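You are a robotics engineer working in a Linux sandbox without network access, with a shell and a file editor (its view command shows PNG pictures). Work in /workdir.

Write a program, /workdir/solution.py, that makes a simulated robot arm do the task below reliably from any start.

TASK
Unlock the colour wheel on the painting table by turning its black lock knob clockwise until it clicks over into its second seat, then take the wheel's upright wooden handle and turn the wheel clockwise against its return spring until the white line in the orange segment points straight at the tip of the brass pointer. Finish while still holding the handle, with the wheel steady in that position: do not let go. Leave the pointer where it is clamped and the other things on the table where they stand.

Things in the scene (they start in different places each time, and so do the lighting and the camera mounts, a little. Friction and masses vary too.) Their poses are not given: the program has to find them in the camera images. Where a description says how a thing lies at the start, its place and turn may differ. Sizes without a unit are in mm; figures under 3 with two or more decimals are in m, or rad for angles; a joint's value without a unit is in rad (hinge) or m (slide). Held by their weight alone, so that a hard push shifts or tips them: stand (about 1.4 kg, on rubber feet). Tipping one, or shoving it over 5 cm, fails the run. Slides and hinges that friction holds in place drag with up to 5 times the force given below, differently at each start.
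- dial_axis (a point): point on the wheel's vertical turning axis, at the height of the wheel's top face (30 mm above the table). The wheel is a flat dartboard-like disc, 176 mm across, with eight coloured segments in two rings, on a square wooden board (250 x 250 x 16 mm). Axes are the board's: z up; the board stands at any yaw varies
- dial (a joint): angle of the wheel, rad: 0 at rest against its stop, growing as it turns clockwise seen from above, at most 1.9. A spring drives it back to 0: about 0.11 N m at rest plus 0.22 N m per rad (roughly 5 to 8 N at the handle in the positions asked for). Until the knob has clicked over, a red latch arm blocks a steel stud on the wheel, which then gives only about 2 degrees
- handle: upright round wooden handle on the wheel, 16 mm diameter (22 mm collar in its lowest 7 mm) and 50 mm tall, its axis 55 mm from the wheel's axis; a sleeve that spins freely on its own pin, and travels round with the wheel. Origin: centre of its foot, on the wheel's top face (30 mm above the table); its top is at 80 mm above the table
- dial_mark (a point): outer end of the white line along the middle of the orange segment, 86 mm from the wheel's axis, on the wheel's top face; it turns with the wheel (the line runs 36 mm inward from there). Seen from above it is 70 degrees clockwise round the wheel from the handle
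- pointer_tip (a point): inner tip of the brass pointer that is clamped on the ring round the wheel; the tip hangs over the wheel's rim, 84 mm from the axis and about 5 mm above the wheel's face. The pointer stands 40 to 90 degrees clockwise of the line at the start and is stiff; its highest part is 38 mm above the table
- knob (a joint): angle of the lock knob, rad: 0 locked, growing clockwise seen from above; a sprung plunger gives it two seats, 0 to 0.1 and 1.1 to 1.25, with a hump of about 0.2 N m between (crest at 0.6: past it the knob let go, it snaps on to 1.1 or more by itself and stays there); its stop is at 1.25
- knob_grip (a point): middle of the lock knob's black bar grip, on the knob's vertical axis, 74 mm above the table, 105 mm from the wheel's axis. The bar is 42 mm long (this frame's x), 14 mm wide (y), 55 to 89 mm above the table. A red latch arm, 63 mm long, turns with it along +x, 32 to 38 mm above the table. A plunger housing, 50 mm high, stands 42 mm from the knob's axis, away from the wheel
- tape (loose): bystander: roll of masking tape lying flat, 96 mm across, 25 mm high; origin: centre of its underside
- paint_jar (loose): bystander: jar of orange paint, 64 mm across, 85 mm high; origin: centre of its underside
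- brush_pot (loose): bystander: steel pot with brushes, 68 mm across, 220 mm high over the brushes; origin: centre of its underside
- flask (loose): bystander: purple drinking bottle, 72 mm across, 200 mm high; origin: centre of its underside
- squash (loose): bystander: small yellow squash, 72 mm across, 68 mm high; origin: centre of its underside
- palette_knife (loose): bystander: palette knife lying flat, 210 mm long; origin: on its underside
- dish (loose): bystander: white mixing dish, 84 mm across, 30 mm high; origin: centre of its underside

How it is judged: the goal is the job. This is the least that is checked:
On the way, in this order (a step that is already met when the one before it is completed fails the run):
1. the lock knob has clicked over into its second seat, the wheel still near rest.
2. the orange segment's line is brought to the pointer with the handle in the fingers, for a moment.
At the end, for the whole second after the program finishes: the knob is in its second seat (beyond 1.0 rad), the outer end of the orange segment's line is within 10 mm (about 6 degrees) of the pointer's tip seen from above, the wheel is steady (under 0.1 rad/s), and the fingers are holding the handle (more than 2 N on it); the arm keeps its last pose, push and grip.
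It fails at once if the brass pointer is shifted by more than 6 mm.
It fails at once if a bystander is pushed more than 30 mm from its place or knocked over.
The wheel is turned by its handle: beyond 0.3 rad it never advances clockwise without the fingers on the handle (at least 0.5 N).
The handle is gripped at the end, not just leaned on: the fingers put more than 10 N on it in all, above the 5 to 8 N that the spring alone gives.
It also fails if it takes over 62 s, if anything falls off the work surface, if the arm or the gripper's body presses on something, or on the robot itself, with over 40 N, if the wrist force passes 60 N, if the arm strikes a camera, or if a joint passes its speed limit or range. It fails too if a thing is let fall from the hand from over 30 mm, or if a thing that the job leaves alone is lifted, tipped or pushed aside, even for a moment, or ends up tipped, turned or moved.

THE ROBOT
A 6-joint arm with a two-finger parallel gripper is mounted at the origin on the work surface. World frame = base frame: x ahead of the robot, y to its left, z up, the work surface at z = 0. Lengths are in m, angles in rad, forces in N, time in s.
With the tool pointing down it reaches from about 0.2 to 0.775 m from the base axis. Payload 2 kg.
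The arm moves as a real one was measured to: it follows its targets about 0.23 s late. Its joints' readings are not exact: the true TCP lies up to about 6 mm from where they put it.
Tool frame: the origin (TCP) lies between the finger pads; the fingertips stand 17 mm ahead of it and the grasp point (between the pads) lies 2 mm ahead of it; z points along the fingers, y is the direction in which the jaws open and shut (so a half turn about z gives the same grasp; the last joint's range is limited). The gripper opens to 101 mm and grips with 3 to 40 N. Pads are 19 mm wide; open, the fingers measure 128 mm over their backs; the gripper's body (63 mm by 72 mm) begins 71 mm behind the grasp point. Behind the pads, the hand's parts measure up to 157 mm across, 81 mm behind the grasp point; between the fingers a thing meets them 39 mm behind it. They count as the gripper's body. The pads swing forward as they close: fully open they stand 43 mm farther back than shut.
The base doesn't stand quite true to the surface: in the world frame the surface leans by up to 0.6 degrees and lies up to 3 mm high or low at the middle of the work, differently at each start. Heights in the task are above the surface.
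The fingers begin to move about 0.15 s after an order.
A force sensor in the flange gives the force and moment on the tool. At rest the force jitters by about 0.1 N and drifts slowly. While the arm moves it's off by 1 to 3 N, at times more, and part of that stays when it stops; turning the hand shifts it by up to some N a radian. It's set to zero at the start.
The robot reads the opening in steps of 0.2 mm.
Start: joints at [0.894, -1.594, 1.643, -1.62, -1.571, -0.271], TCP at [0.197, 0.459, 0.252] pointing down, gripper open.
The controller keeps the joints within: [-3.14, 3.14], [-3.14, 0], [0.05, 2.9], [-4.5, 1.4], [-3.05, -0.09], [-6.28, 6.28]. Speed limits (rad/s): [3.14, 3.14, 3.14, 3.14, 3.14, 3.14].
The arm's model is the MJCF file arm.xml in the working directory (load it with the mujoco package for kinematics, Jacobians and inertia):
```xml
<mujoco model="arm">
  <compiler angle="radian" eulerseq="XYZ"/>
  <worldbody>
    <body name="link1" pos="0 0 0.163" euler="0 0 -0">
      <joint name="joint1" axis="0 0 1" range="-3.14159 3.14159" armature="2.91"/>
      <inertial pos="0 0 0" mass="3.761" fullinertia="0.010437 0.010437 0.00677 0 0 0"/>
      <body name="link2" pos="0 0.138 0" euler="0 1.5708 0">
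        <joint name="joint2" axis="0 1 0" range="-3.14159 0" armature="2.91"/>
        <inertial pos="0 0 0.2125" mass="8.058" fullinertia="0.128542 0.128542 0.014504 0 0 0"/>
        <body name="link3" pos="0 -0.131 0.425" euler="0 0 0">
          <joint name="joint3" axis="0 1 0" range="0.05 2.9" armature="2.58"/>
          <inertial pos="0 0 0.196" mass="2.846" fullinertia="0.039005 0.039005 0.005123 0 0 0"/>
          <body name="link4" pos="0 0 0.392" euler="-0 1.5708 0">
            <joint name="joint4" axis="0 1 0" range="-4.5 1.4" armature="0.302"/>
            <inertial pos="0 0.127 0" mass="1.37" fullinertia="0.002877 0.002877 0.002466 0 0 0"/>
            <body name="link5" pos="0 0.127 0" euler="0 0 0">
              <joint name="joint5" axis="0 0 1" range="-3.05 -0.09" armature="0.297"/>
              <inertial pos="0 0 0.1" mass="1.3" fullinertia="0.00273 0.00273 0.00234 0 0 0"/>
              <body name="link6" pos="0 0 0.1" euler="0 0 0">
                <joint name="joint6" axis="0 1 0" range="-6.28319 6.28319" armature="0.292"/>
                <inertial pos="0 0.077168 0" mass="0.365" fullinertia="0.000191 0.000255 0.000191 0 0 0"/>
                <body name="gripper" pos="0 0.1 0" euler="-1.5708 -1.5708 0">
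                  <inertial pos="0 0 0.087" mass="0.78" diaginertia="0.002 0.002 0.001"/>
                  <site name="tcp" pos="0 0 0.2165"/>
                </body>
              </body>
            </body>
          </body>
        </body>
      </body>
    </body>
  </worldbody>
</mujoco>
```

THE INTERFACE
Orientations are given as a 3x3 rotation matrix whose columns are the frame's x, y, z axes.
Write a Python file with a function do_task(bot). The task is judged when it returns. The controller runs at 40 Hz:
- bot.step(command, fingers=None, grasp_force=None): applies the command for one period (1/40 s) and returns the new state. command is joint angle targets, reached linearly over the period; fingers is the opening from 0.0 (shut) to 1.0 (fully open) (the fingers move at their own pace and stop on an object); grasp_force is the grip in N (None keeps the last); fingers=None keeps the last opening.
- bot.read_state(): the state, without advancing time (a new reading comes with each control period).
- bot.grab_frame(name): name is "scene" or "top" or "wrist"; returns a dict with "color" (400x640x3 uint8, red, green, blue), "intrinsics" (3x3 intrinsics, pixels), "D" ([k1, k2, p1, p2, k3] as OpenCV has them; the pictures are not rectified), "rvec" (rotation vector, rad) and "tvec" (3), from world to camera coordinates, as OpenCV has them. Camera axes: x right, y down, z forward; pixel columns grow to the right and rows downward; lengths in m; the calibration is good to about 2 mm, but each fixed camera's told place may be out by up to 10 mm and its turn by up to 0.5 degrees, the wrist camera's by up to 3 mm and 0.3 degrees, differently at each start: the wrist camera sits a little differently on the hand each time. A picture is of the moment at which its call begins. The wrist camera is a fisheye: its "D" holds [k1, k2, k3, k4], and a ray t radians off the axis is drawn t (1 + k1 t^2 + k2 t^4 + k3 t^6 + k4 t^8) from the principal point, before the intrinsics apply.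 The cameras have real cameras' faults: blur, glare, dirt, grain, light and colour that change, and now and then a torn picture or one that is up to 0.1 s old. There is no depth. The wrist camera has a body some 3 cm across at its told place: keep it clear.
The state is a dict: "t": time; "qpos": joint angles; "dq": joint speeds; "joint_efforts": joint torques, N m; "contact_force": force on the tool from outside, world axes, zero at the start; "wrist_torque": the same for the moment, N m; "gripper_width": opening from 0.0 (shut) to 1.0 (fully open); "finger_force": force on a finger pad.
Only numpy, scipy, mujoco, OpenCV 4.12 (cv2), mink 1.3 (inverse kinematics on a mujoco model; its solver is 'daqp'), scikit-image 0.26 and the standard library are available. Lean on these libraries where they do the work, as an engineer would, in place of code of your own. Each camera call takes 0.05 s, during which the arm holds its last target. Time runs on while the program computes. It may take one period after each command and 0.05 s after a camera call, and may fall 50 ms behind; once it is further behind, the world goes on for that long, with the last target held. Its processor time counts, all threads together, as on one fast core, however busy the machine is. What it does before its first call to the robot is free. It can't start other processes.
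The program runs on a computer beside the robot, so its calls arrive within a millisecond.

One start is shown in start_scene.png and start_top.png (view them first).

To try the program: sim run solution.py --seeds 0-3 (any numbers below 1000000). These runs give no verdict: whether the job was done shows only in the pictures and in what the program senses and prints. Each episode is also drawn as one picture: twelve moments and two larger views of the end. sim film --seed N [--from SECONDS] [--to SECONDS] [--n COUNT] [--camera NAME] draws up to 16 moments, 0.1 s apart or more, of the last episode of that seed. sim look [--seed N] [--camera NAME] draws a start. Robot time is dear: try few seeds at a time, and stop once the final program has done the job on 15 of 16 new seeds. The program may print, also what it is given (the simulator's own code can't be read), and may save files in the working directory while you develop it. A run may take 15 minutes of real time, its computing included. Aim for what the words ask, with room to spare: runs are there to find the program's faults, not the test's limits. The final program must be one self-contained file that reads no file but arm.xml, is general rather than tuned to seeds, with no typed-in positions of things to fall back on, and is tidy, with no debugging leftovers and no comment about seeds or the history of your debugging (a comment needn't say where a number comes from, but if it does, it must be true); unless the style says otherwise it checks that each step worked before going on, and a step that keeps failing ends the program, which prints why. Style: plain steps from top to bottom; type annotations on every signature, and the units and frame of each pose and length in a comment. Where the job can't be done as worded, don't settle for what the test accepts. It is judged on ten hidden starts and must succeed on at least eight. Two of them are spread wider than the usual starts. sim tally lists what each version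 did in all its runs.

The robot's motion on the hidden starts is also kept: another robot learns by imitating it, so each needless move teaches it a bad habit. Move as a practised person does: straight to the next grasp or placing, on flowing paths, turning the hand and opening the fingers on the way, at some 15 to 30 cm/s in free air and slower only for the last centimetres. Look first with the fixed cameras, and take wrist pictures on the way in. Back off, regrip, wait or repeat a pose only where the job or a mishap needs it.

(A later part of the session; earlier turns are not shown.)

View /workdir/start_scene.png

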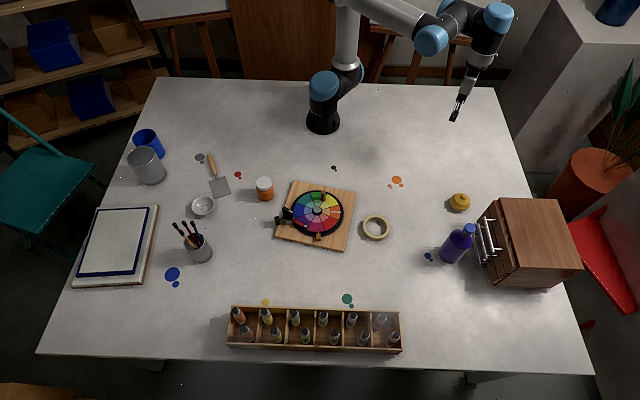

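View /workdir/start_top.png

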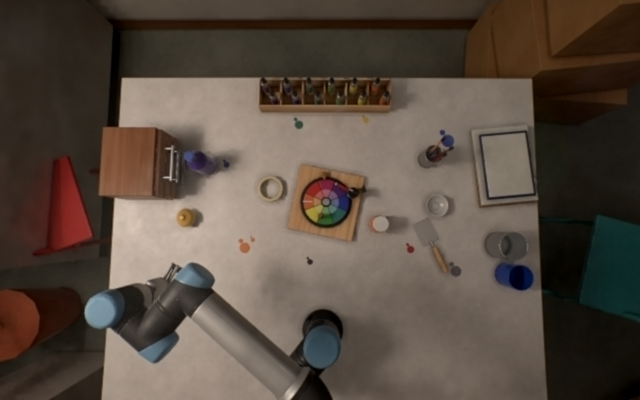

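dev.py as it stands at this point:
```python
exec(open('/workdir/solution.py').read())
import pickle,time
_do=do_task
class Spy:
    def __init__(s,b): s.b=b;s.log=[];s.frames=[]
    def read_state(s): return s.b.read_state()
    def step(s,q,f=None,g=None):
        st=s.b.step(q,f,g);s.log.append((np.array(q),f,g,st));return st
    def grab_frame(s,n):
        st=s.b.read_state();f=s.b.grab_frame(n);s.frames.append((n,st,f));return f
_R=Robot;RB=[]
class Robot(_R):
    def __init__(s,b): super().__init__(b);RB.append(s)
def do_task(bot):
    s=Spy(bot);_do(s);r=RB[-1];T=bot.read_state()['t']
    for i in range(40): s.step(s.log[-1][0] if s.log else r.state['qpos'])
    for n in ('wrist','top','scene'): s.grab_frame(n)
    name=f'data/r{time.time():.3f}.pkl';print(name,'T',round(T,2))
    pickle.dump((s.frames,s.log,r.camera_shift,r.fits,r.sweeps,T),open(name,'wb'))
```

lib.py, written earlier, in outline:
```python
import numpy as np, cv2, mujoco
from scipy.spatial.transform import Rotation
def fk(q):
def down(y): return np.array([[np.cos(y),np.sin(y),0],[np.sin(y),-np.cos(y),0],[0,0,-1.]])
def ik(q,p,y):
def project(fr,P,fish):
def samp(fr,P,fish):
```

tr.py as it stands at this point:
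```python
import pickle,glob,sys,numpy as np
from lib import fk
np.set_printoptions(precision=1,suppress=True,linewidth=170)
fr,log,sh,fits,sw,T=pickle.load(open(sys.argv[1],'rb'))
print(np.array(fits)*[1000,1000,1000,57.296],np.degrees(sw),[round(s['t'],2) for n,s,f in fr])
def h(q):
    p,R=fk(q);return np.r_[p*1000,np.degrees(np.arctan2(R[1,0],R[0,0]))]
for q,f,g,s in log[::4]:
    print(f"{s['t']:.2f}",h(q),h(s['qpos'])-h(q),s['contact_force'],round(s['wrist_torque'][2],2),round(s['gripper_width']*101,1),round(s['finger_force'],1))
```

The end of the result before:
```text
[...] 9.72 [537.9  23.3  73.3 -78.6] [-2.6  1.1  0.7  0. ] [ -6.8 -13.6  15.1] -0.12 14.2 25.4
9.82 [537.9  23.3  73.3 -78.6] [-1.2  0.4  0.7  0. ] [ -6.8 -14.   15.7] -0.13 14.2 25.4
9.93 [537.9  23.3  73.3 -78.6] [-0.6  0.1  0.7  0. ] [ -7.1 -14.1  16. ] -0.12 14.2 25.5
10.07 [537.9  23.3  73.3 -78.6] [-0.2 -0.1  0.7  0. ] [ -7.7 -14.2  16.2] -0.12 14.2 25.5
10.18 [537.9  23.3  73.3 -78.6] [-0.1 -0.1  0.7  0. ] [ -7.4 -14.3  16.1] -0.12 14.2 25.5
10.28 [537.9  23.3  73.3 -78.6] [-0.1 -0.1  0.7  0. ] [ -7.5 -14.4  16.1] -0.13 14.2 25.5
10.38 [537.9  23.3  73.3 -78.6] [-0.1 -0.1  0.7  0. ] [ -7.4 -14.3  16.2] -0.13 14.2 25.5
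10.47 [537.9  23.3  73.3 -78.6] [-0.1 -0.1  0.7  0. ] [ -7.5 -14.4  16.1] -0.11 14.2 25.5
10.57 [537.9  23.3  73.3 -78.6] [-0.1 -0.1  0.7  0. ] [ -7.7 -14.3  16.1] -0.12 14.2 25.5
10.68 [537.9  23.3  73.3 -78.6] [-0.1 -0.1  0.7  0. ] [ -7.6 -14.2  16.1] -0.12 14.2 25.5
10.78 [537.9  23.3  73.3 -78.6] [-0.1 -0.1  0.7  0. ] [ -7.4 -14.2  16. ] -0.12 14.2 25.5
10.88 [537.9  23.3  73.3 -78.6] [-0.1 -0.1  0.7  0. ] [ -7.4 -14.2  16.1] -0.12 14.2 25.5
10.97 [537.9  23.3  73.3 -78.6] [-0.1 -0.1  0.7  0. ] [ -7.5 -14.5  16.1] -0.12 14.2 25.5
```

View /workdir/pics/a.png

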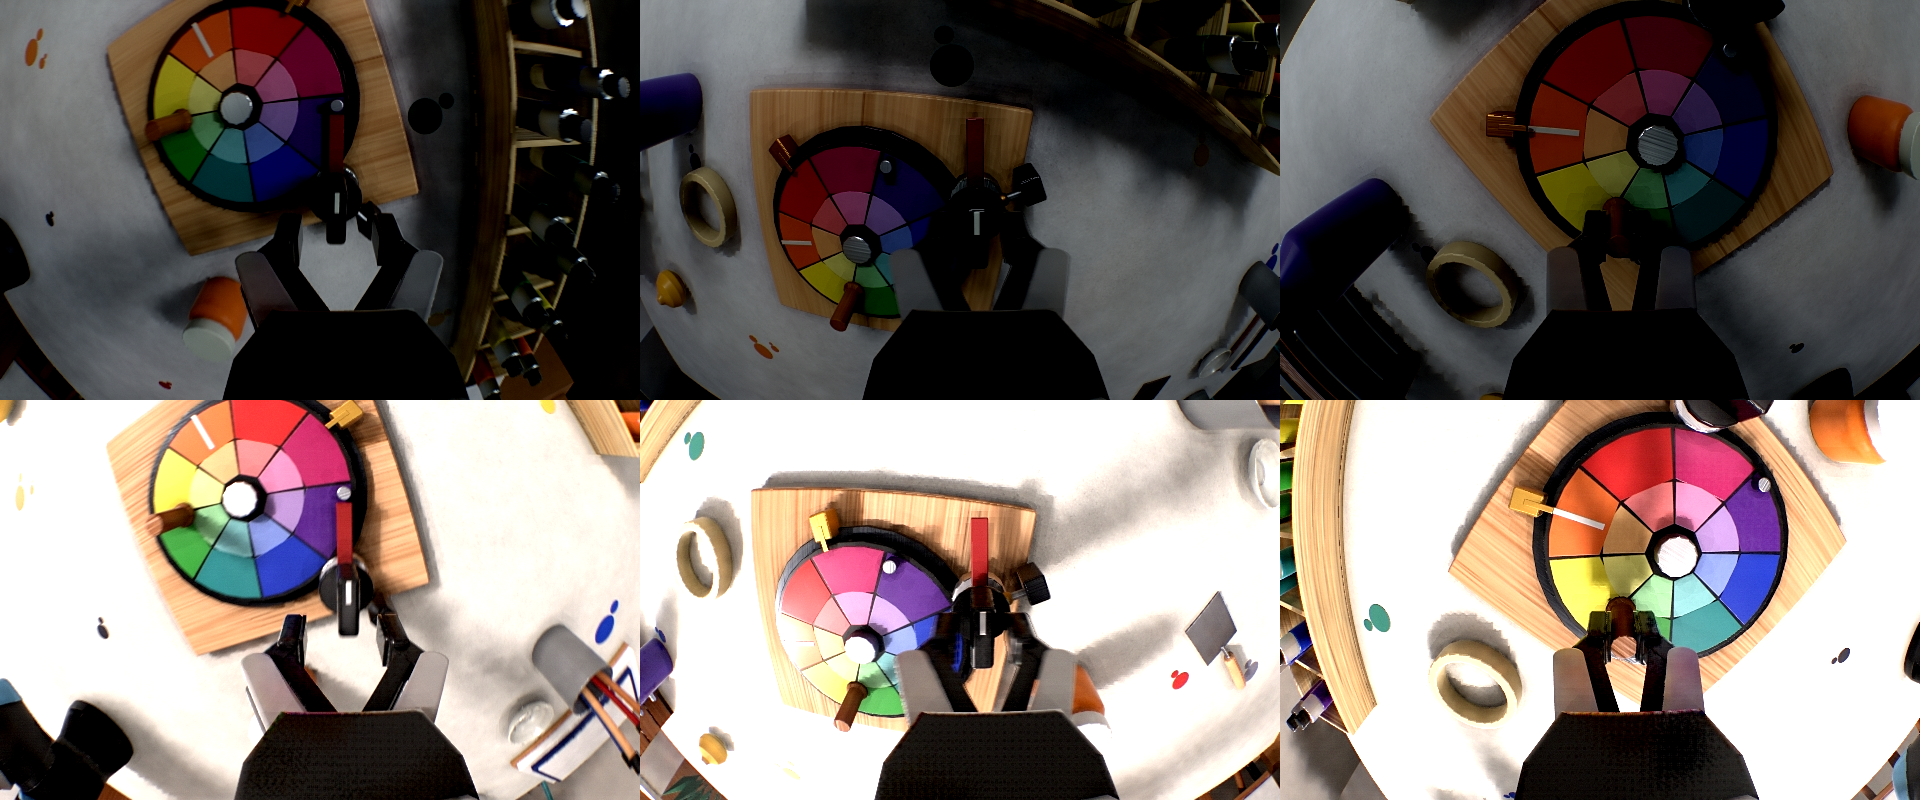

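```bash
cd /workdir; sim run dev.py --seeds 8-12 | grep -v drawn
cat > an.py <<'E'
import pickle,glob,sys,numpy as np,solution as S
from lib import fk
np.set_printoptions(precision=1,suppress=True,linewidth=170)
ls=S.least_squares;last=[None]
def spy(*a,**k):
    r=ls(*a,**k);last[0]=(r,k.get('args'));return r
S.least_squares=spy
gf=S.gaussian_filter1d;con=[0]
def g2(*a,**k):
    r=gf(*a,**k);con[0]=r.max();return r
S.gaussian_filter1d=g2
for f in sorted(glob.glob('data/r*'))[int(sys.argv[1]):]:
    fr,log,sh,fits,sw,T=pickle.load(open(f,'rb'));ref=np.median(fits,0);sweep=np.median(sw)
    print(f,'shift',sh*1000,ref*[1000,1000,1000,57.3],round(np.degrees(sweep),1))
    W=[(s,g|{'tvec':g['tvec']+sh}) for n,s,g in fr if n=='wrist'][1:]
    for i,(s,g) in enumerate(W):
        v=np.linalg.norm(fk(s['qpos']+s['dq']*.01)[0]-fk(s['qpos'])[0])*100
        end=i>=len(W)-2;r0=ref-[0,0,0,sweep*end]
        u=S.fit_wheel(g,r0+[.003,-.003,.003,.03]);r,a=last[0];ag=S.IS_SPOKE[a[2]][abs(r.fun)<.8]
        o=f"  t{s['t']:.2f} v{v:.2f} {'ok ' if u is not None else 'BAD'} {ag.sum()} {(~ag).sum()} {(r.x-r0)*[1000,1000,1000,57.3]}"
        if u is not None:
            x=S.find_sweep(g,u,*((-.35,.35) if end else (.52,1.75)));o+=f"  sweep {x and round(np.degrees(x),1)} c{con[0]:.0f}"
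        if not end:
            x=S.find_knob_angle(g,ref if u is None else u);o+=f"  knob {x and round(x,2)} c{con[0]:.0f}"
        print(o)
E
python an.py 0
```

```text
seed 8: ran (12.1 s)
  peaks (forces smoothed over 0.04 s; joint_speed as a share of its limit): {'wrist_N': 17.21, 'joint_speed': 0.44}
  printed:
    Holding the wheel at 83 degrees, its line 1.3 degrees from the pointer.
    data/r1799214818.761.pkl T 9.65
seed 9: ran (13.42 s)
  peaks (forces smoothed over 0.04 s; joint_speed as a share of its limit): {'wrist_N': 14.73, 'joint_speed': 0.44}
  printed:
    Trying again: the line and the pointer are not clear in the wrist picture.
    Trying again: the line and the pointer are not clear in the wrist picture.
    Stopped: the line and the pointer are not clear in the wrist picture.
    data/r1799214821.977.pkl T 10.97
seed 10: ran (12.3 s)
  peaks (forces smoothed over 0.04 s; joint_speed as a share of its limit): {'wrist_N': 16.38, 'joint_speed': 0.44}
  printed:
    Holding the wheel at 66 degrees, its line 1.5 degrees from the pointer.
    data/r1799214820.216.pkl T 9.85
seed 11: ran (11.6 s)
  peaks (forces smoothed over 0.04 s; joint_speed as a share of its limit): {'wrist_N': 17.72, 'joint_speed': 0.44}
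  printed:
    Holding the wheel at 47 degrees, its line 1.5 degrees from the pointer.
    data/r1799214818.187.pkl T 9.15
seed 12: ran (11.85 s)
  peaks (forces smoothed over 0.04 s; joint_speed as a share of its limit): {'wrist_N': 16.23, 'joint_speed': 0.44}
  printed:
    Holding the wheel at 57 degrees, its line 0.1 degrees from the pointer.
    data/r1799214843.155.pkl T 9.4
5 run
data/r1799214750.262.pkl shift [-0.6  2.2 -0.2] [624.8 129.6  32.9 110.4] 55.9
  t2.55 v0.26 BAD 25 9 [ 2.9 -2.3  0.8  0.3]  knob 0.14 c16
  t2.75 v0.26 ok  26 11 [ 2.4 -2.2  1.   0.3]  sweep 54.8 c8  knob -0.16 c26
  t2.95 v0.20 ok  24 15 [ 0.7 -1.1  0.6  0.1]  sweep 55.9 c31  knob -0.04 c75
  t3.15 v0.14 ok  52 21 [-0.  -0.7  0.1 -0.1]  sweep 55.9 c55  knob 0.02 c113
  t3.35 v0.10 ok  52 25 [-0.3 -0.5 -0.  -0. ]  sweep 55.9 c56  knob 0.04 c112
  t5.65 v0.00 ok  43 22 [-0.  -0.7  0.6  0. ]  sweep 56.6 c28  knob 1.06 c88
  t6.47 v0.19 ok  26 17 [-0.7  0.  -1.3 -0. ]  sweep 55.9 c14  knob 1.1 c30
  t6.67 v0.18 ok  26 20 [-1.5  1.2 -1.3 -1.2]  sweep 55.7 c19  knob 1.08 c29
  t6.88 v0.16 ok  38 15 [ 0.3 -0.  -0.2  0.2]  sweep 56.1 c38  knob 1.08 c53
  t7.08 v0.14 ok  49 20 [ 0.2  0.1  0.1 -0. ]  sweep 56.4 c48  knob 1.06 c48
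  t7.28 v0.11 ok  52 23 [ 0.2  0.3 -0.1  0. ]  sweep 56.4 c48  knob None c0
  t9.50 v0.00 ok  51 25 [0.8 0.3 0.6 1.4]  sweep 1.5 c42
  t10.55 v0.00 ok  51 26 [0.8 0.3 0.6 1.1]  sweep 1.3 c40
data/r1799214750.816.pkl shift [ 2.5  2.8 -0.7] [511.2 -25.1  37.1  71.7] 80.6
  t2.67 v0.25 BAD 12 13 [-1.5  1.3  8.3 -0.4]  knob None c4
  t2.88 v0.23 BAD 15 15 [-0.7 -0.2  7.1 -0.4]  knob -0.08 c33
  t3.08 v0.19 BAD 19 13 [-1.1 -0.4  1.7 -0.3]  knob -0.08 c132
  t3.27 v0.15 ok  49 20 [-1.3 -0.2 -0.1 -0.2]  sweep 80.4 c110  knob 0.0 c209
  t3.48 v0.09 ok  52 23 [-1.1 -0.   0.5 -0. ]  sweep 80.4 c140  knob 0.0 c209
  t5.78 v0.00 ok  37 18 [-1.1 -0.  -0.1  0.3]  sweep 80.9 c100  knob 1.14 c154
  t6.67 v0.18 BAD 21 19 [-1.  -1.4 -0.2  1. ]  knob 1.1 c102
  t6.88 v0.16 ok  25 24 [ 0.  -0.3  2.2 -0.1]  sweep 80.7 c131  knob 1.04 c156
  t7.08 v0.14 ok  33 27 [ 0.2 -0.1  1.2  0.1]  sweep 80.9 c99  knob 1.06 c168
  t7.28 v0.12 ok  50 21 [ 0.   0.4 -0.  -0.1]  sweep 80.7 c101  knob 1.04 c78
  t7.47 v0.10 ok  51 20 [0.1 0.3 0.  0. ]  sweep 80.7 c94  knob None c0
  t9.95 v0.00 ok  51 28 [ 0.5  0.  -0.1  0.8]  sweep 0.8 c155
  t11.00 v0.00 ok  50 28 [ 0.5  0.  -0.1  0.4]  sweep 0.3 c150
data/r1799214818.187.pkl shift [2.6 3.1 1.6] [507.  107.6  32.2  98.8] 47.4
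  t2.30 v0.26 ok  24 13 [ 1.7 -1.3  1.2 -0.1]  sweep 46.3 c15  knob -0.22 c47
  t2.50 v0.25 ok  23 13 [ 0.8  0.5  5.1 -0.3]  sweep 47.4 c17  knob -0.18 c37
  t2.70 v0.19 ok  25 22 [ 0.2 -0.1 -0.1 -0.3]  sweep 47.4 c56  knob -0.1 c85
  t2.90 v0.15 ok  52 28 [-0.5  0.1 -1.2 -0.3]  sweep 47.4 c98  knob -0.08 c129
  t3.10 v0.12 ok  52 28 [-0.9  0.2 -1.7 -0.2]  sweep 47.2 c119  knob -0.06 c142
  t5.40 v0.00 ok  43 23 [-0.8  0.1 -2.3 -0. ]  sweep 47.7 c119  knob 1.06 c180
  t6.22 v0.20 ok  25 15 [ 0.6 -1.3  0.2  0. ]  sweep 47.2 c72  knob 0.92 c59
  t6.42 v0.18 ok  31 20 [ 0.5 -0.7  1.1  0.1]  sweep 47.4 c117  knob 0.94 c95
  t6.62 v0.15 ok  38 27 [ 0.  -0.3  0.4  0.1]  sweep 47.4 c143  knob 0.98 c128
  t6.83 v0.13 ok  52 27 [-0.1 -0.  -0.4  0. ]  sweep 47.7 c155  knob 1.06 c174
  t7.03 v0.10 ok  52 28 [-0.1  0.2 -0.5  0. ]  sweep 47.7 c157  knob -0.14 c5
  t9.10 v0.00 ok  52 26 [0.5 0.4 0.1 1.4]  sweep 1.5 c167
  t10.15 v0.00 ok  52 26 [0.4 0.4 0.1 0.9]  sweep 0.8 c167
data/r1799214818.761.pkl shift [ 0.6  1.9 -0.5] [526.5 174.8  34.  110.6] 83.4
  t2.25 v0.26 BAD 15 12 [ 0.9  1.   4.2 -0. ]  knob 0.06 c38
  t2.45 v0.21 ok  25 19 [ 1.1 -0.2  1.2 -0.2]  sweep 82.7 c46  knob -0.06 c78
  t2.65 v0.17 ok  49 21 [ 0.6 -0.1 -0.2 -0.2]  sweep 83.0 c77  knob -0.02 c118
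  t2.85 v0.14 ok  52 27 [ 0.1  0.1 -0.6 -0.1]  sweep 83.0 c90  knob -0.02 c134
  t3.05 v0.11 ok  52 27 [-0.1  0.2 -0.8 -0. ]  sweep 83.0 c103  knob -0.02 c135
  t5.35 v0.00 ok  41 21 [-0.5  0.2 -1.3  0. ]  sweep 83.4 c156  knob 1.06 c122
  t6.25 v0.18 ok  29 24 [ 0.5 -0.5  1.1  0. ]  sweep 83.4 c125  knob 1.0 c99
  t6.45 v0.16 ok  33 26 [ 0.1 -0.2  0.1  0.1]  sweep 83.4 c130  knob 1.04 c109
  t6.65 v0.14 ok  40 25 [-0.1 -0.2  0.1  0.1]  sweep 83.4 c118  knob 1.08 c127
  t6.85 v0.12 ok  52 28 [-0.2  0.1 -0.  -0. ]  sweep 83.4 c105  knob 1.06 c88
  t7.05 v0.11 ok  52 29 [-0.1  0.3  0.   0. ]  sweep 83.4 c107  knob None c0
  t9.60 v0.00 ok  50 27 [0.4 0.5 0.6 1.4]  sweep 1.3 c120
  t10.65 v0.00 ok  50 26 [0.3 0.5 0.6 1. ]  sweep 0.8 c121
data/r1799214820.216.pkl shift [-0.4  2.3  1.8] [482.4 -67.2  36.2  79.6] 65.5
  t2.75 v0.26 ok  22 12 [ 0.3 -0.2  1.9 -0. ]  sweep 65.1 c15  knob -0.12 c44
  t2.95 v0.24 ok  24 13 [ 0.2 -0.9  1.1 -0. ]  sweep 65.1 c19  knob -0.1 c52
  t3.15 v0.19 ok  27 17 [-0.2 -0.7  0.4  0. ]  sweep 65.3 c53  knob -0.06 c126
  t3.35 v0.15 ok  52 22 [-0.9 -0.  -0.7 -0.1]  sweep 65.5 c122  knob 0.0 c184
  t3.55 v0.11 ok  52 28 [-1.   0.1 -0.7  0. ]  sweep 65.5 c144  knob 0.0 c187
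  t5.85 v0.00 ok  43 24 [-0.9  0.  -0.9  0.1]  sweep 65.8 c82  knob 1.08 c79
  t6.70 v0.19 ok  31 20 [-0.2 -0.6  0.3  0.2]  sweep 65.5 c113  knob 1.0 c97
  t6.90 v0.17 ok  33 27 [ 0.  -0.3  0.3  0.2]  sweep 65.8 c144  knob 1.02 c130
  t7.10 v0.15 ok  40 27 [ 0.   0.  -0.   0.1]  sweep 65.5 c145  knob 1.04 c162
  t7.30 v0.13 ok  50 28 [-0.   0.3 -0.3 -0. ]  sweep 65.8 c110  knob 1.04 c160
  t7.50 v0.11 ok  50 27 [ 0.   0.4 -0.4  0. ]  sweep 65.8 c83  knob None c0
  t9.80 v0.00 ok  52 27 [ 0.6  0.3 -0.2  1.3]  sweep 1.5 c156
  t10.85 v0.00 ok  52 27 [ 0.5  0.3 -0.3  0.8]  sweep 1.0 c155
data/r1799214821.977.pkl shift [ 2.8  1.2 -1.1] [536.8  -9.1  33.5 128.8] 75.8
  t2.70 v0.26 ok  28 13 [-0.   3.5  6.8 -0.2]  sweep 75.9 c12  knob None c0
  t2.90 v0.23 ok  28 18 [ 0.5  2.1  5.8 -0. ]  sweep 75.9 c20  knob -0.1 c107
  t3.10 v0.18 ok  41 17 [ 0.1  0.   0.2 -0.1]  sweep 75.6 c39  knob 0.0 c149
  t3.30 v0.15 ok  52 25 [-0.5  0.3 -0.1  0. ]  sweep 75.6 c69  knob 0.02 c159
  t3.50 v0.13 ok  52 26 [-0.6  0.3 -0.   0. ]  sweep 75.6 c81  knob 0.04 c158
  t5.80 v0.00 ok  44 24 [-0.3  0.  -0.9  0. ]  sweep 76.1 c64  knob 1.02 c147
  t6.70 v0.18 ok  31 19 [ 0.8 -0.1  1.2 -0.1]  sweep 75.9 c66  knob 0.96 c109
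  t6.90 v0.16 ok  35 26 [ 0.5 -0.3  0.6  0.2]  sweep 75.9 c78  knob 0.98 c134
  t7.10 v0.14 ok  42 26 [ 0.1 -0.4 -0.   0.2]  sweep 75.9 c101  knob 1.0 c148
  t7.30 v0.13 ok  52 30 [-0.2 -0.3 -0.2 -0. ]  sweep 75.9 c126  knob 0.88 c36
  t7.50 v0.11 ok  50 30 [-0.3 -0.2 -0.2  0. ]  sweep 75.9 c143  knob None c0
  t9.88 v0.01 BAD 3 2 [ 1.5 -2.3 16.7  2.3]  knob None c0
  t10.82 v0.00 BAD 5 3 [ 6.3  0.1 17.4 -1.2]  knob None c0
  t10.88 v0.00 BAD 4 2 [ 4.3  0.7 14.4 -1.9]  knob None c0
  t10.93 v0.00 ok  53 26 [14.7  7.9  0.5  6.4]  sweep 8.4 c105
  t11.97 v0.00 ok  52 26 [14.9  7.9  0.5  6.4]  sweep 8.4 c103
data/r1799214843.155.pkl shift [ 1.1  0.4 -2.1] [541.   87.7  35.   74.7] 57.4
  t2.40 v0.26 ok  22 15 [ 1.3 -1.7  0.1 -0.2]  sweep None c1  knob -0.06 c11
  t2.60 v0.23 ok  22 15 [ 1.6 -2.5 -1.2  0.3]  sweep 57.1 c8  knob -0.22 c18
  t2.80 v0.19 ok  36 24 [ 0.  -0.9 -1.3 -0.2]  sweep 57.3 c10  knob -0.02 c47
  t3.00 v0.15 ok  52 24 [-0.3 -0.7 -0.1 -0.1]  sweep 57.3 c48  knob -0.04 c97
  t3.20 v0.11 ok  50 24 [-0.7 -0.4 -0.8  0. ]  sweep 57.3 c27  knob -0.02 c70
  t5.50 v0.00 ok  42 22 [-0.7  0.  -0.   0.2]  sweep 57.8 c58  knob 1.12 c89
  t6.35 v0.19 ok  30 13 [-0.3 -0.1  0.8 -0.1]  sweep 57.3 c44  knob 1.1 c59
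  t6.55 v0.18 ok  38 23 [-0.1  0.8  0.3 -0.4]  sweep 57.3 c52  knob 1.14 c89
  t6.75 v0.15 ok  38 20 [0.  0.2 0.3 0. ]  sweep 57.5 c89  knob 1.12 c69
  t6.95 v0.13 ok  52 26 [ 0.1  0.3 -0.2  0.1]  sweep 57.5 c81  knob None c0
  t7.15 v0.10 ok  51 20 [0.2 0.1 0.7 0.1]  sweep 57.5 c114  knob None c0
  t9.35 v0.00 ok  44 20 [0.3 0.  1.2 0.3]  sweep 0.1 c74
  t10.40 v0.00 ok  49 18 [ 0.3 -0.   1.4 -0.2]  sweep -0.3 c58
```

```bash
cd /workdir; python tr.py data/r1799214821.977.pkl | awk '($1>3.8 && $1<11.2)'; sim film --seed 9 --from 8 --to 11 --n 12 --camera wrist
```

```text
3.83 [626.  -63.6  83.7 100.8] [ 0.1  0.3  7.2 -0. ] [-0.   1.6 -1. ] -0.01 44.0 0.0
3.92 [626.  -63.6  83.7 100.8] [ 0.1  0.1  3.4 -0. ] [-0.1  1.6 -0.2] -0.02 44.0 0.0
4.03 [626.  -63.6  83.7 100.8] [ 0.   0.1  1.5 -0. ] [-0.   2.4 -0.2] -0.03 32.6 0.0
4.12 [626.  -63.6  83.7 100.8] [-0.   0.   0.6 -0. ] [ 0.1  2.  -0.5] -0.02 19.9 0.0
4.22 [626.  -63.6  83.7 100.7] [ 0.  -0.   0.6  0.1] [-3.   2.5  6. ] 0.0 12.8 35.0
4.33 [626.  -63.6  83.7  99.1] [ 0.1 -0.   0.6  1.7] [-3.4  2.8  7.3] 0.03 12.8 35.1
4.42 [626.  -63.6  83.7  95.4] [ 0.1 -0.   0.6  4.8] [-3.7  2.9  7.5] 0.02 12.8 35.1
4.53 [626.  -63.6  83.7  89.9] [ 0.1 -0.   0.6  8.4] [-3.7  2.3  8. ] 0.03 12.8 35.2
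4.62 [626.  -63.6  83.7  82.9] [ 0.1 -0.   0.5 11.9] [-3.7  2.4  7.9] 0.08 12.8 35.2
4.72 [626.  -63.6  83.7  75. ] [ 0.   0.   0.6 14.8] [-3.4  1.8  8.3] 0.19 12.8 35.3
4.83 [626.  -63.6  83.7  66.6] [ 0.   0.   0.5 16.8] [-3.8  1.5  8.3] 0.16 12.8 35.3
4.92 [626.  -63.6  83.7  58.4] [-0.   0.   0.5 17.6] [-5.1  1.6  8.6] 0.12 12.8 35.3
5.03 [626.  -63.6  83.7  50.9] [-0.   0.   0.5 17.3] [-4.5  0.5  8.3] 0.08 12.8 35.3
5.12 [626.  -63.6  83.7  44.6] [-0.1  0.   0.5 15.8] [-5.7  0.4  8.6] 0.04 12.8 35.3
5.22 [626.  -63.6  83.7  39.9] [-0.1 -0.   0.5 13.2] [-5.4  0.3  8.5] -0.01 12.8 35.3
5.33 [626.  -63.6  83.7  37.2] [-0.1 -0.   0.5  9.7] [-5.9 -0.6  8.6] -0.03 12.8 35.3
5.42 [626.  -63.6  83.7  36.6] [-0.1 -0.   0.5  5.7] [-6.1 -0.3  8.7] -0.07 12.8 35.4
5.53 [626.  -63.6  83.7  36.6] [-0.1 -0.   0.6  2.7] [-6.8 -0.5  9.1] -0.01 12.8 35.3
5.62 [626.  -63.6  83.7  36.6] [-0.1 -0.   0.5  1.2] [-6.5 -0.3  9.1] 0.05 12.8 35.3
5.72 [626.  -63.6  83.7  36.6] [-0.   0.   0.1  0.5] [-0.4 -1.8 -0.1] 0.03 21.0 0.0
5.88 [626.  -63.6  84.4  36.6] [ 0.   0.  -0.8  0.2] [-0.9 -1.5 -0.4] 0.03 40.2 0.0
5.97 [626.  -63.6  90.2  36.6] [-0.   0.  -6.3  0.1] [-0.8 -1.3 -0.6] 0.02 44.0 0.0
6.08 [625.6 -63.5 102.   36.5] [  0.2  -0.1 -15.9   0.2] [-0.7 -1.6 -1. ] 0.03 44.0 0.0
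6.17 [622.5 -62.7 119.1  35.3] [  3.2  -0.9 -27.    1.3] [-0.7 -1.7 -1.4] 0.03 44.0 0.0
6.28 [609.8 -59.4 134.2  30.3] [ 14.8  -3.9 -31.1   5.8] [-0.2 -1.8 -1. ] 0.04 44.0 0.0
6.38 [591.4 -54.6 141.2  23. ] [ 28.   -7.4 -24.4  10.8] [ 0.2 -1.9 -0.8] 0.03 44.0 0.0
6.47 [572.5 -49.6 144.   15.6] [ 35.8  -9.4 -15.2  13.9] [ 0.3 -1.7  0.1] 0.05 44.0 0.0
6.58 [554.5 -44.9 144.5   8.5] [ 38.5 -10.2  -7.6  15. ] [-0.9 -0.9  0. ] 0.04 44.0 0.0
6.67 [538.  -40.6 143.5   2. ] [ 38.  -10.   -2.1  14.8] [-1.8 -1.  -0.4] 0.05 44.0 0.0
6.83 [516.1 -35.  139.2  -6.6] [35.5 -9.1  4.3 14. ] [-1.5 -1.7  0.2] 0.06 44.0 0.0
6.97 [503.9 -31.9 133.8 -11.5] [25.1 -6.5  7.2  9.9] [-3.6 -1.9  0.3] 0.07 44.0 0.0
7.08 [491.1 -28.5 120.  -16.7] [25.3 -6.7 17.6 10.1] [-2.4 -2.6 -0.4] 0.07 44.0 0.0
7.22 [486.3 -27.4 102.2 -18.6] [13.9 -3.4 24.4  5.5] [-3.2 -2.  -0.5] 0.08 44.0 0.0
7.38 [485.5 -27.3  91.8 -18.9] [ 5.8 -1.4 19.5  2.2] [-3.3 -3.1 -0.4] 0.08 44.0 0.0
7.47 [485.  -27.3  79.7 -19. ] [ 3.3 -0.7 21.8  1.1] [-4.6 -2.5  0. ] 0.09 44.0 0.0
7.62 [484.7 -27.2  72.3 -19.1] [ 1.3 -0.3 15.1  0.4] [-4.2 -1.8 -0.5] 0.08 44.0 0.0
7.72 [484.6 -27.2  69.9 -19.1] [ 0.8 -0.2 10.7  0.2] [-3.6 -2.3 -0.1] 0.07 44.0 0.0
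7.83 [484.6 -27.2  69.4 -19.1] [ 0.4 -0.1  5.9  0.1] [-3.3 -2.2 -0.7] 0.09 44.0 0.0
7.92 [484.6 -27.2  69.4 -19.1] [ 0.2 -0.   2.7  0.1] [-3.6 -2.2 -0.5] 0.08 44.0 0.0
8.03 [484.6 -27.2  69.4 -19.1] [ 0.  -0.   1.2  0. ] [-3.7 -2.2 -0.4] 0.08 32.6 0.0
8.12 [484.6 -27.2  69.4 -19.1] [ 0.  -0.   0.5  0. ] [-3.7 -2.5 -0.4] 0.08 19.9 0.0
8.22 [484.5 -26.9  69.4 -19.1] [ 0.3 -0.   0.5  0. ] [-5.9  0.7  7.9] 0.08 14.2 25.1
8.32 [484.  -25.3  69.4 -19.1] [ 0.8 -1.6  0.5  0. ] [-6.3  0.1  8.6] 0.09 14.2 25.1
8.43 [483.1 -22.   69.4 -19.1] [ 1.6 -4.5  0.5  0. ] [-4.7 -3.2  7. ] 0.09 14.2 25.1
8.53 [482.2 -17.2  69.4 -19.1] [ 2.1 -8.   0.6 -0. ] [-4.3 -5.5  6.4] 0.09 14.2 25.2
8.62 [481.7 -11.   69.4 -19.1] [  1.8 -11.2   0.5  -0. ] [-5.  -5.7  7.1] 0.09 14.2 25.3
8.72 [481.9  -3.9  69.4 -19.1] [  0.8 -13.9   0.5  -0. ] [-6.7 -6.2  8.3] 0.08 14.2 25.4
8.82 [483.3   3.7  69.4 -19.1] [ -1.  -15.9   0.5  -0. ] [-9.  -6.9  9.4] 0.09 14.2 25.6
8.93 [485.7  11.3  69.4 -19.1] [ -3.3 -16.8   0.4  -0. ] [-11.6  -6.3  11.3] 0.1 14.2 25.8
9.03 [489.2  18.4  69.4 -19.1] [ -5.5 -16.7   0.4  -0. ] [-10.6  -6.3   9.2] 0.1 14.2 25.7
9.12 [493.3  24.4  69.4 -19.1] [ -7.4 -15.5   0.4  -0. ] [-11.   -6.3   9.9] 0.1 14.2 25.7
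9.22 [497.6  29.3  69.4 -19.1] [ -8.6 -13.5   0.3  -0. ] [-9.7 -5.9  8.7] 0.1 14.2 25.6
9.32 [501.5  32.8  69.4 -19.1] [ -8.7 -11.1   0.3  -0. ] [-9.6 -6.   6.6] 0.1 14.2 25.5
9.43 [504.5  35.2  69.4 -19.1] [-7.9 -8.5  0.3 -0. ] [-9.4 -6.8  7. ] 0.09 14.2 25.4
9.53 [506.3  36.4  69.4 -19.1] [-6.1 -6.   0.3 -0. ] [-9.1 -6.7  6.7] 0.1 14.2 25.4
9.62 [506.7  36.7  69.4 -19.1] [-3.7 -3.6  0.3 -0. ] [-9.4 -6.1  7.7] 0.1 14.2 25.4
9.72 [506.7  36.7  69.4 -19.1] [-1.8 -2.   0.3 -0. ] [-9.6 -5.9  8.3] 0.1 14.2 25.4
9.82 [506.7  36.7  69.4 -19.1] [-0.9 -1.1  0.3 -0. ] [-9.8 -5.5  8.9] 0.11 14.2 25.4
9.97 [506.9  36.8  69.4 -19.1] [-0.5 -0.7  0.3 -0. ] [-9.9 -5.5  8.7] 0.09 14.2 25.4
10.07 [508.   37.5  69.4 -19.1] [-1.5 -1.3  0.3 -0. ] [-10.2  -5.4   8.6] 0.1 14.2 25.4
10.18 [510.   38.7  69.4 -19.1] [-3.1 -2.1  0.3 -0. ] [-10.9  -4.9   9.1] 0.1 14.2 25.4
10.28 [512.5  40.   69.4 -19.1] [-4.5 -2.6  0.3 -0. ] [-11.9  -3.7  10.2] 0.1 14.2 25.6
10.38 [515.   41.1  69.4 -19.1] [-5.3 -2.6  0.3 -0. ] [-11.2  -4.    9.4] 0.1 14.2 25.7
10.47 [516.7  41.8  69.4 -19.1] [-4.8 -2.4  0.3 -0. ] [-10.6  -4.7   8. ] 0.1 14.2 25.6
10.57 [517.4  42.1  69.4 -19.1] [-3.3 -1.8  0.3 -0. ] [-10.3  -4.6   8.1] 0.1 14.2 25.6
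10.68 [517.4  42.1  69.4 -19.1] [-1.8 -1.1  0.3 -0. ] [-10.2  -5.1   8. ] 0.11 14.2 25.6
10.78 [517.4  42.1  69.4 -19.1] [-1.  -0.7  0.3 -0. ] [-10.5  -5.    8.7] 0.1 14.2 25.6
11.03 [517.4  42.1  69.4 -19.1] [-0.3 -0.4  0.3 -0. ] [-10.4  -4.8   8.6] 0.1 14.2 25.6
11.12 [517.4  42.1  69.4 -19.1] [-0.3 -0.4  0.3 -0. ] [-10.4  -5.1   8.5] 0.1 14.2 25.6
picture: /workdir/pics/part_0_9.png
```

View /workdir/pics/part_0_9.png

```bash
cd /workdir; python - <<'E'
import pickle,cv2,numpy as np,solution as S
np.set_printoptions(precision=1,suppress=True,linewidth=170)
fr,log,sh,fits,sw,T=pickle.load(open('data/r1799214821.977.pkl','rb'));ref=np.median(fits,0)
W=[(s,g|{'tvec':g['tvec']+sh}) for n,s,g in fr if n=='wrist'][-6:]
for s,g in W:
    r=S.search_wheel(g,ref[:2],(.13,.13));r[2]=ref[2];u=S.fit_wheel(g,r)
    print(round(s['t'],2),(u-ref)*[1000,1000,1000,57.3],np.degrees(S.find_sweep(g,u,-.5,1.6)))
cv2.imwrite('pics/a.png',np.hstack([W[i][1]['color'] for i in (0,1,-1)])[...,::-1])
E
```

View /workdir/pics/a.png

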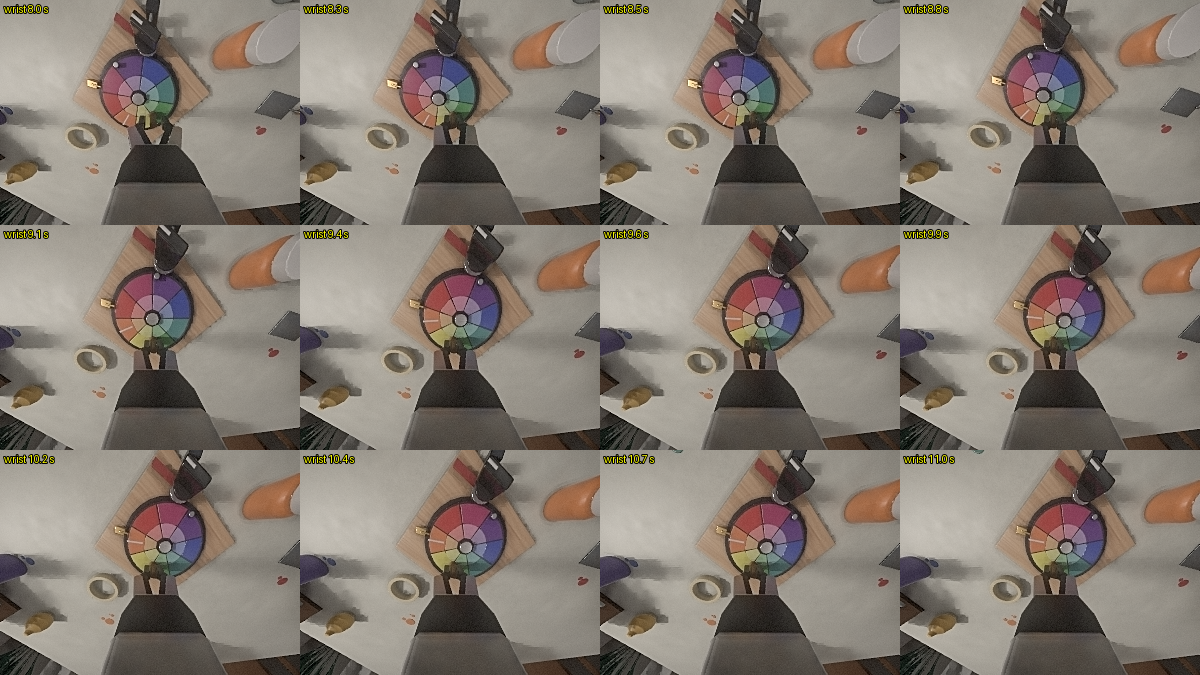

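```text
7.5 [-0.3 -0.2 -0.2  0. ] 75.85961207532108
9.88 [  7.5   5.4   0.6 -64.3] 12.605071492878148
10.82 [ 14.5   7.8   0.6 -69.4] 8.250592249883887
10.88 [ 14.6   7.8   0.5 -69.4] 8.250592249883887
10.93 [ 14.7   7.9   0.5 -69.4] 8.250592249883887
11.97 [ 14.9   7.9   0.5 -69.5] 8.250592249883887
```

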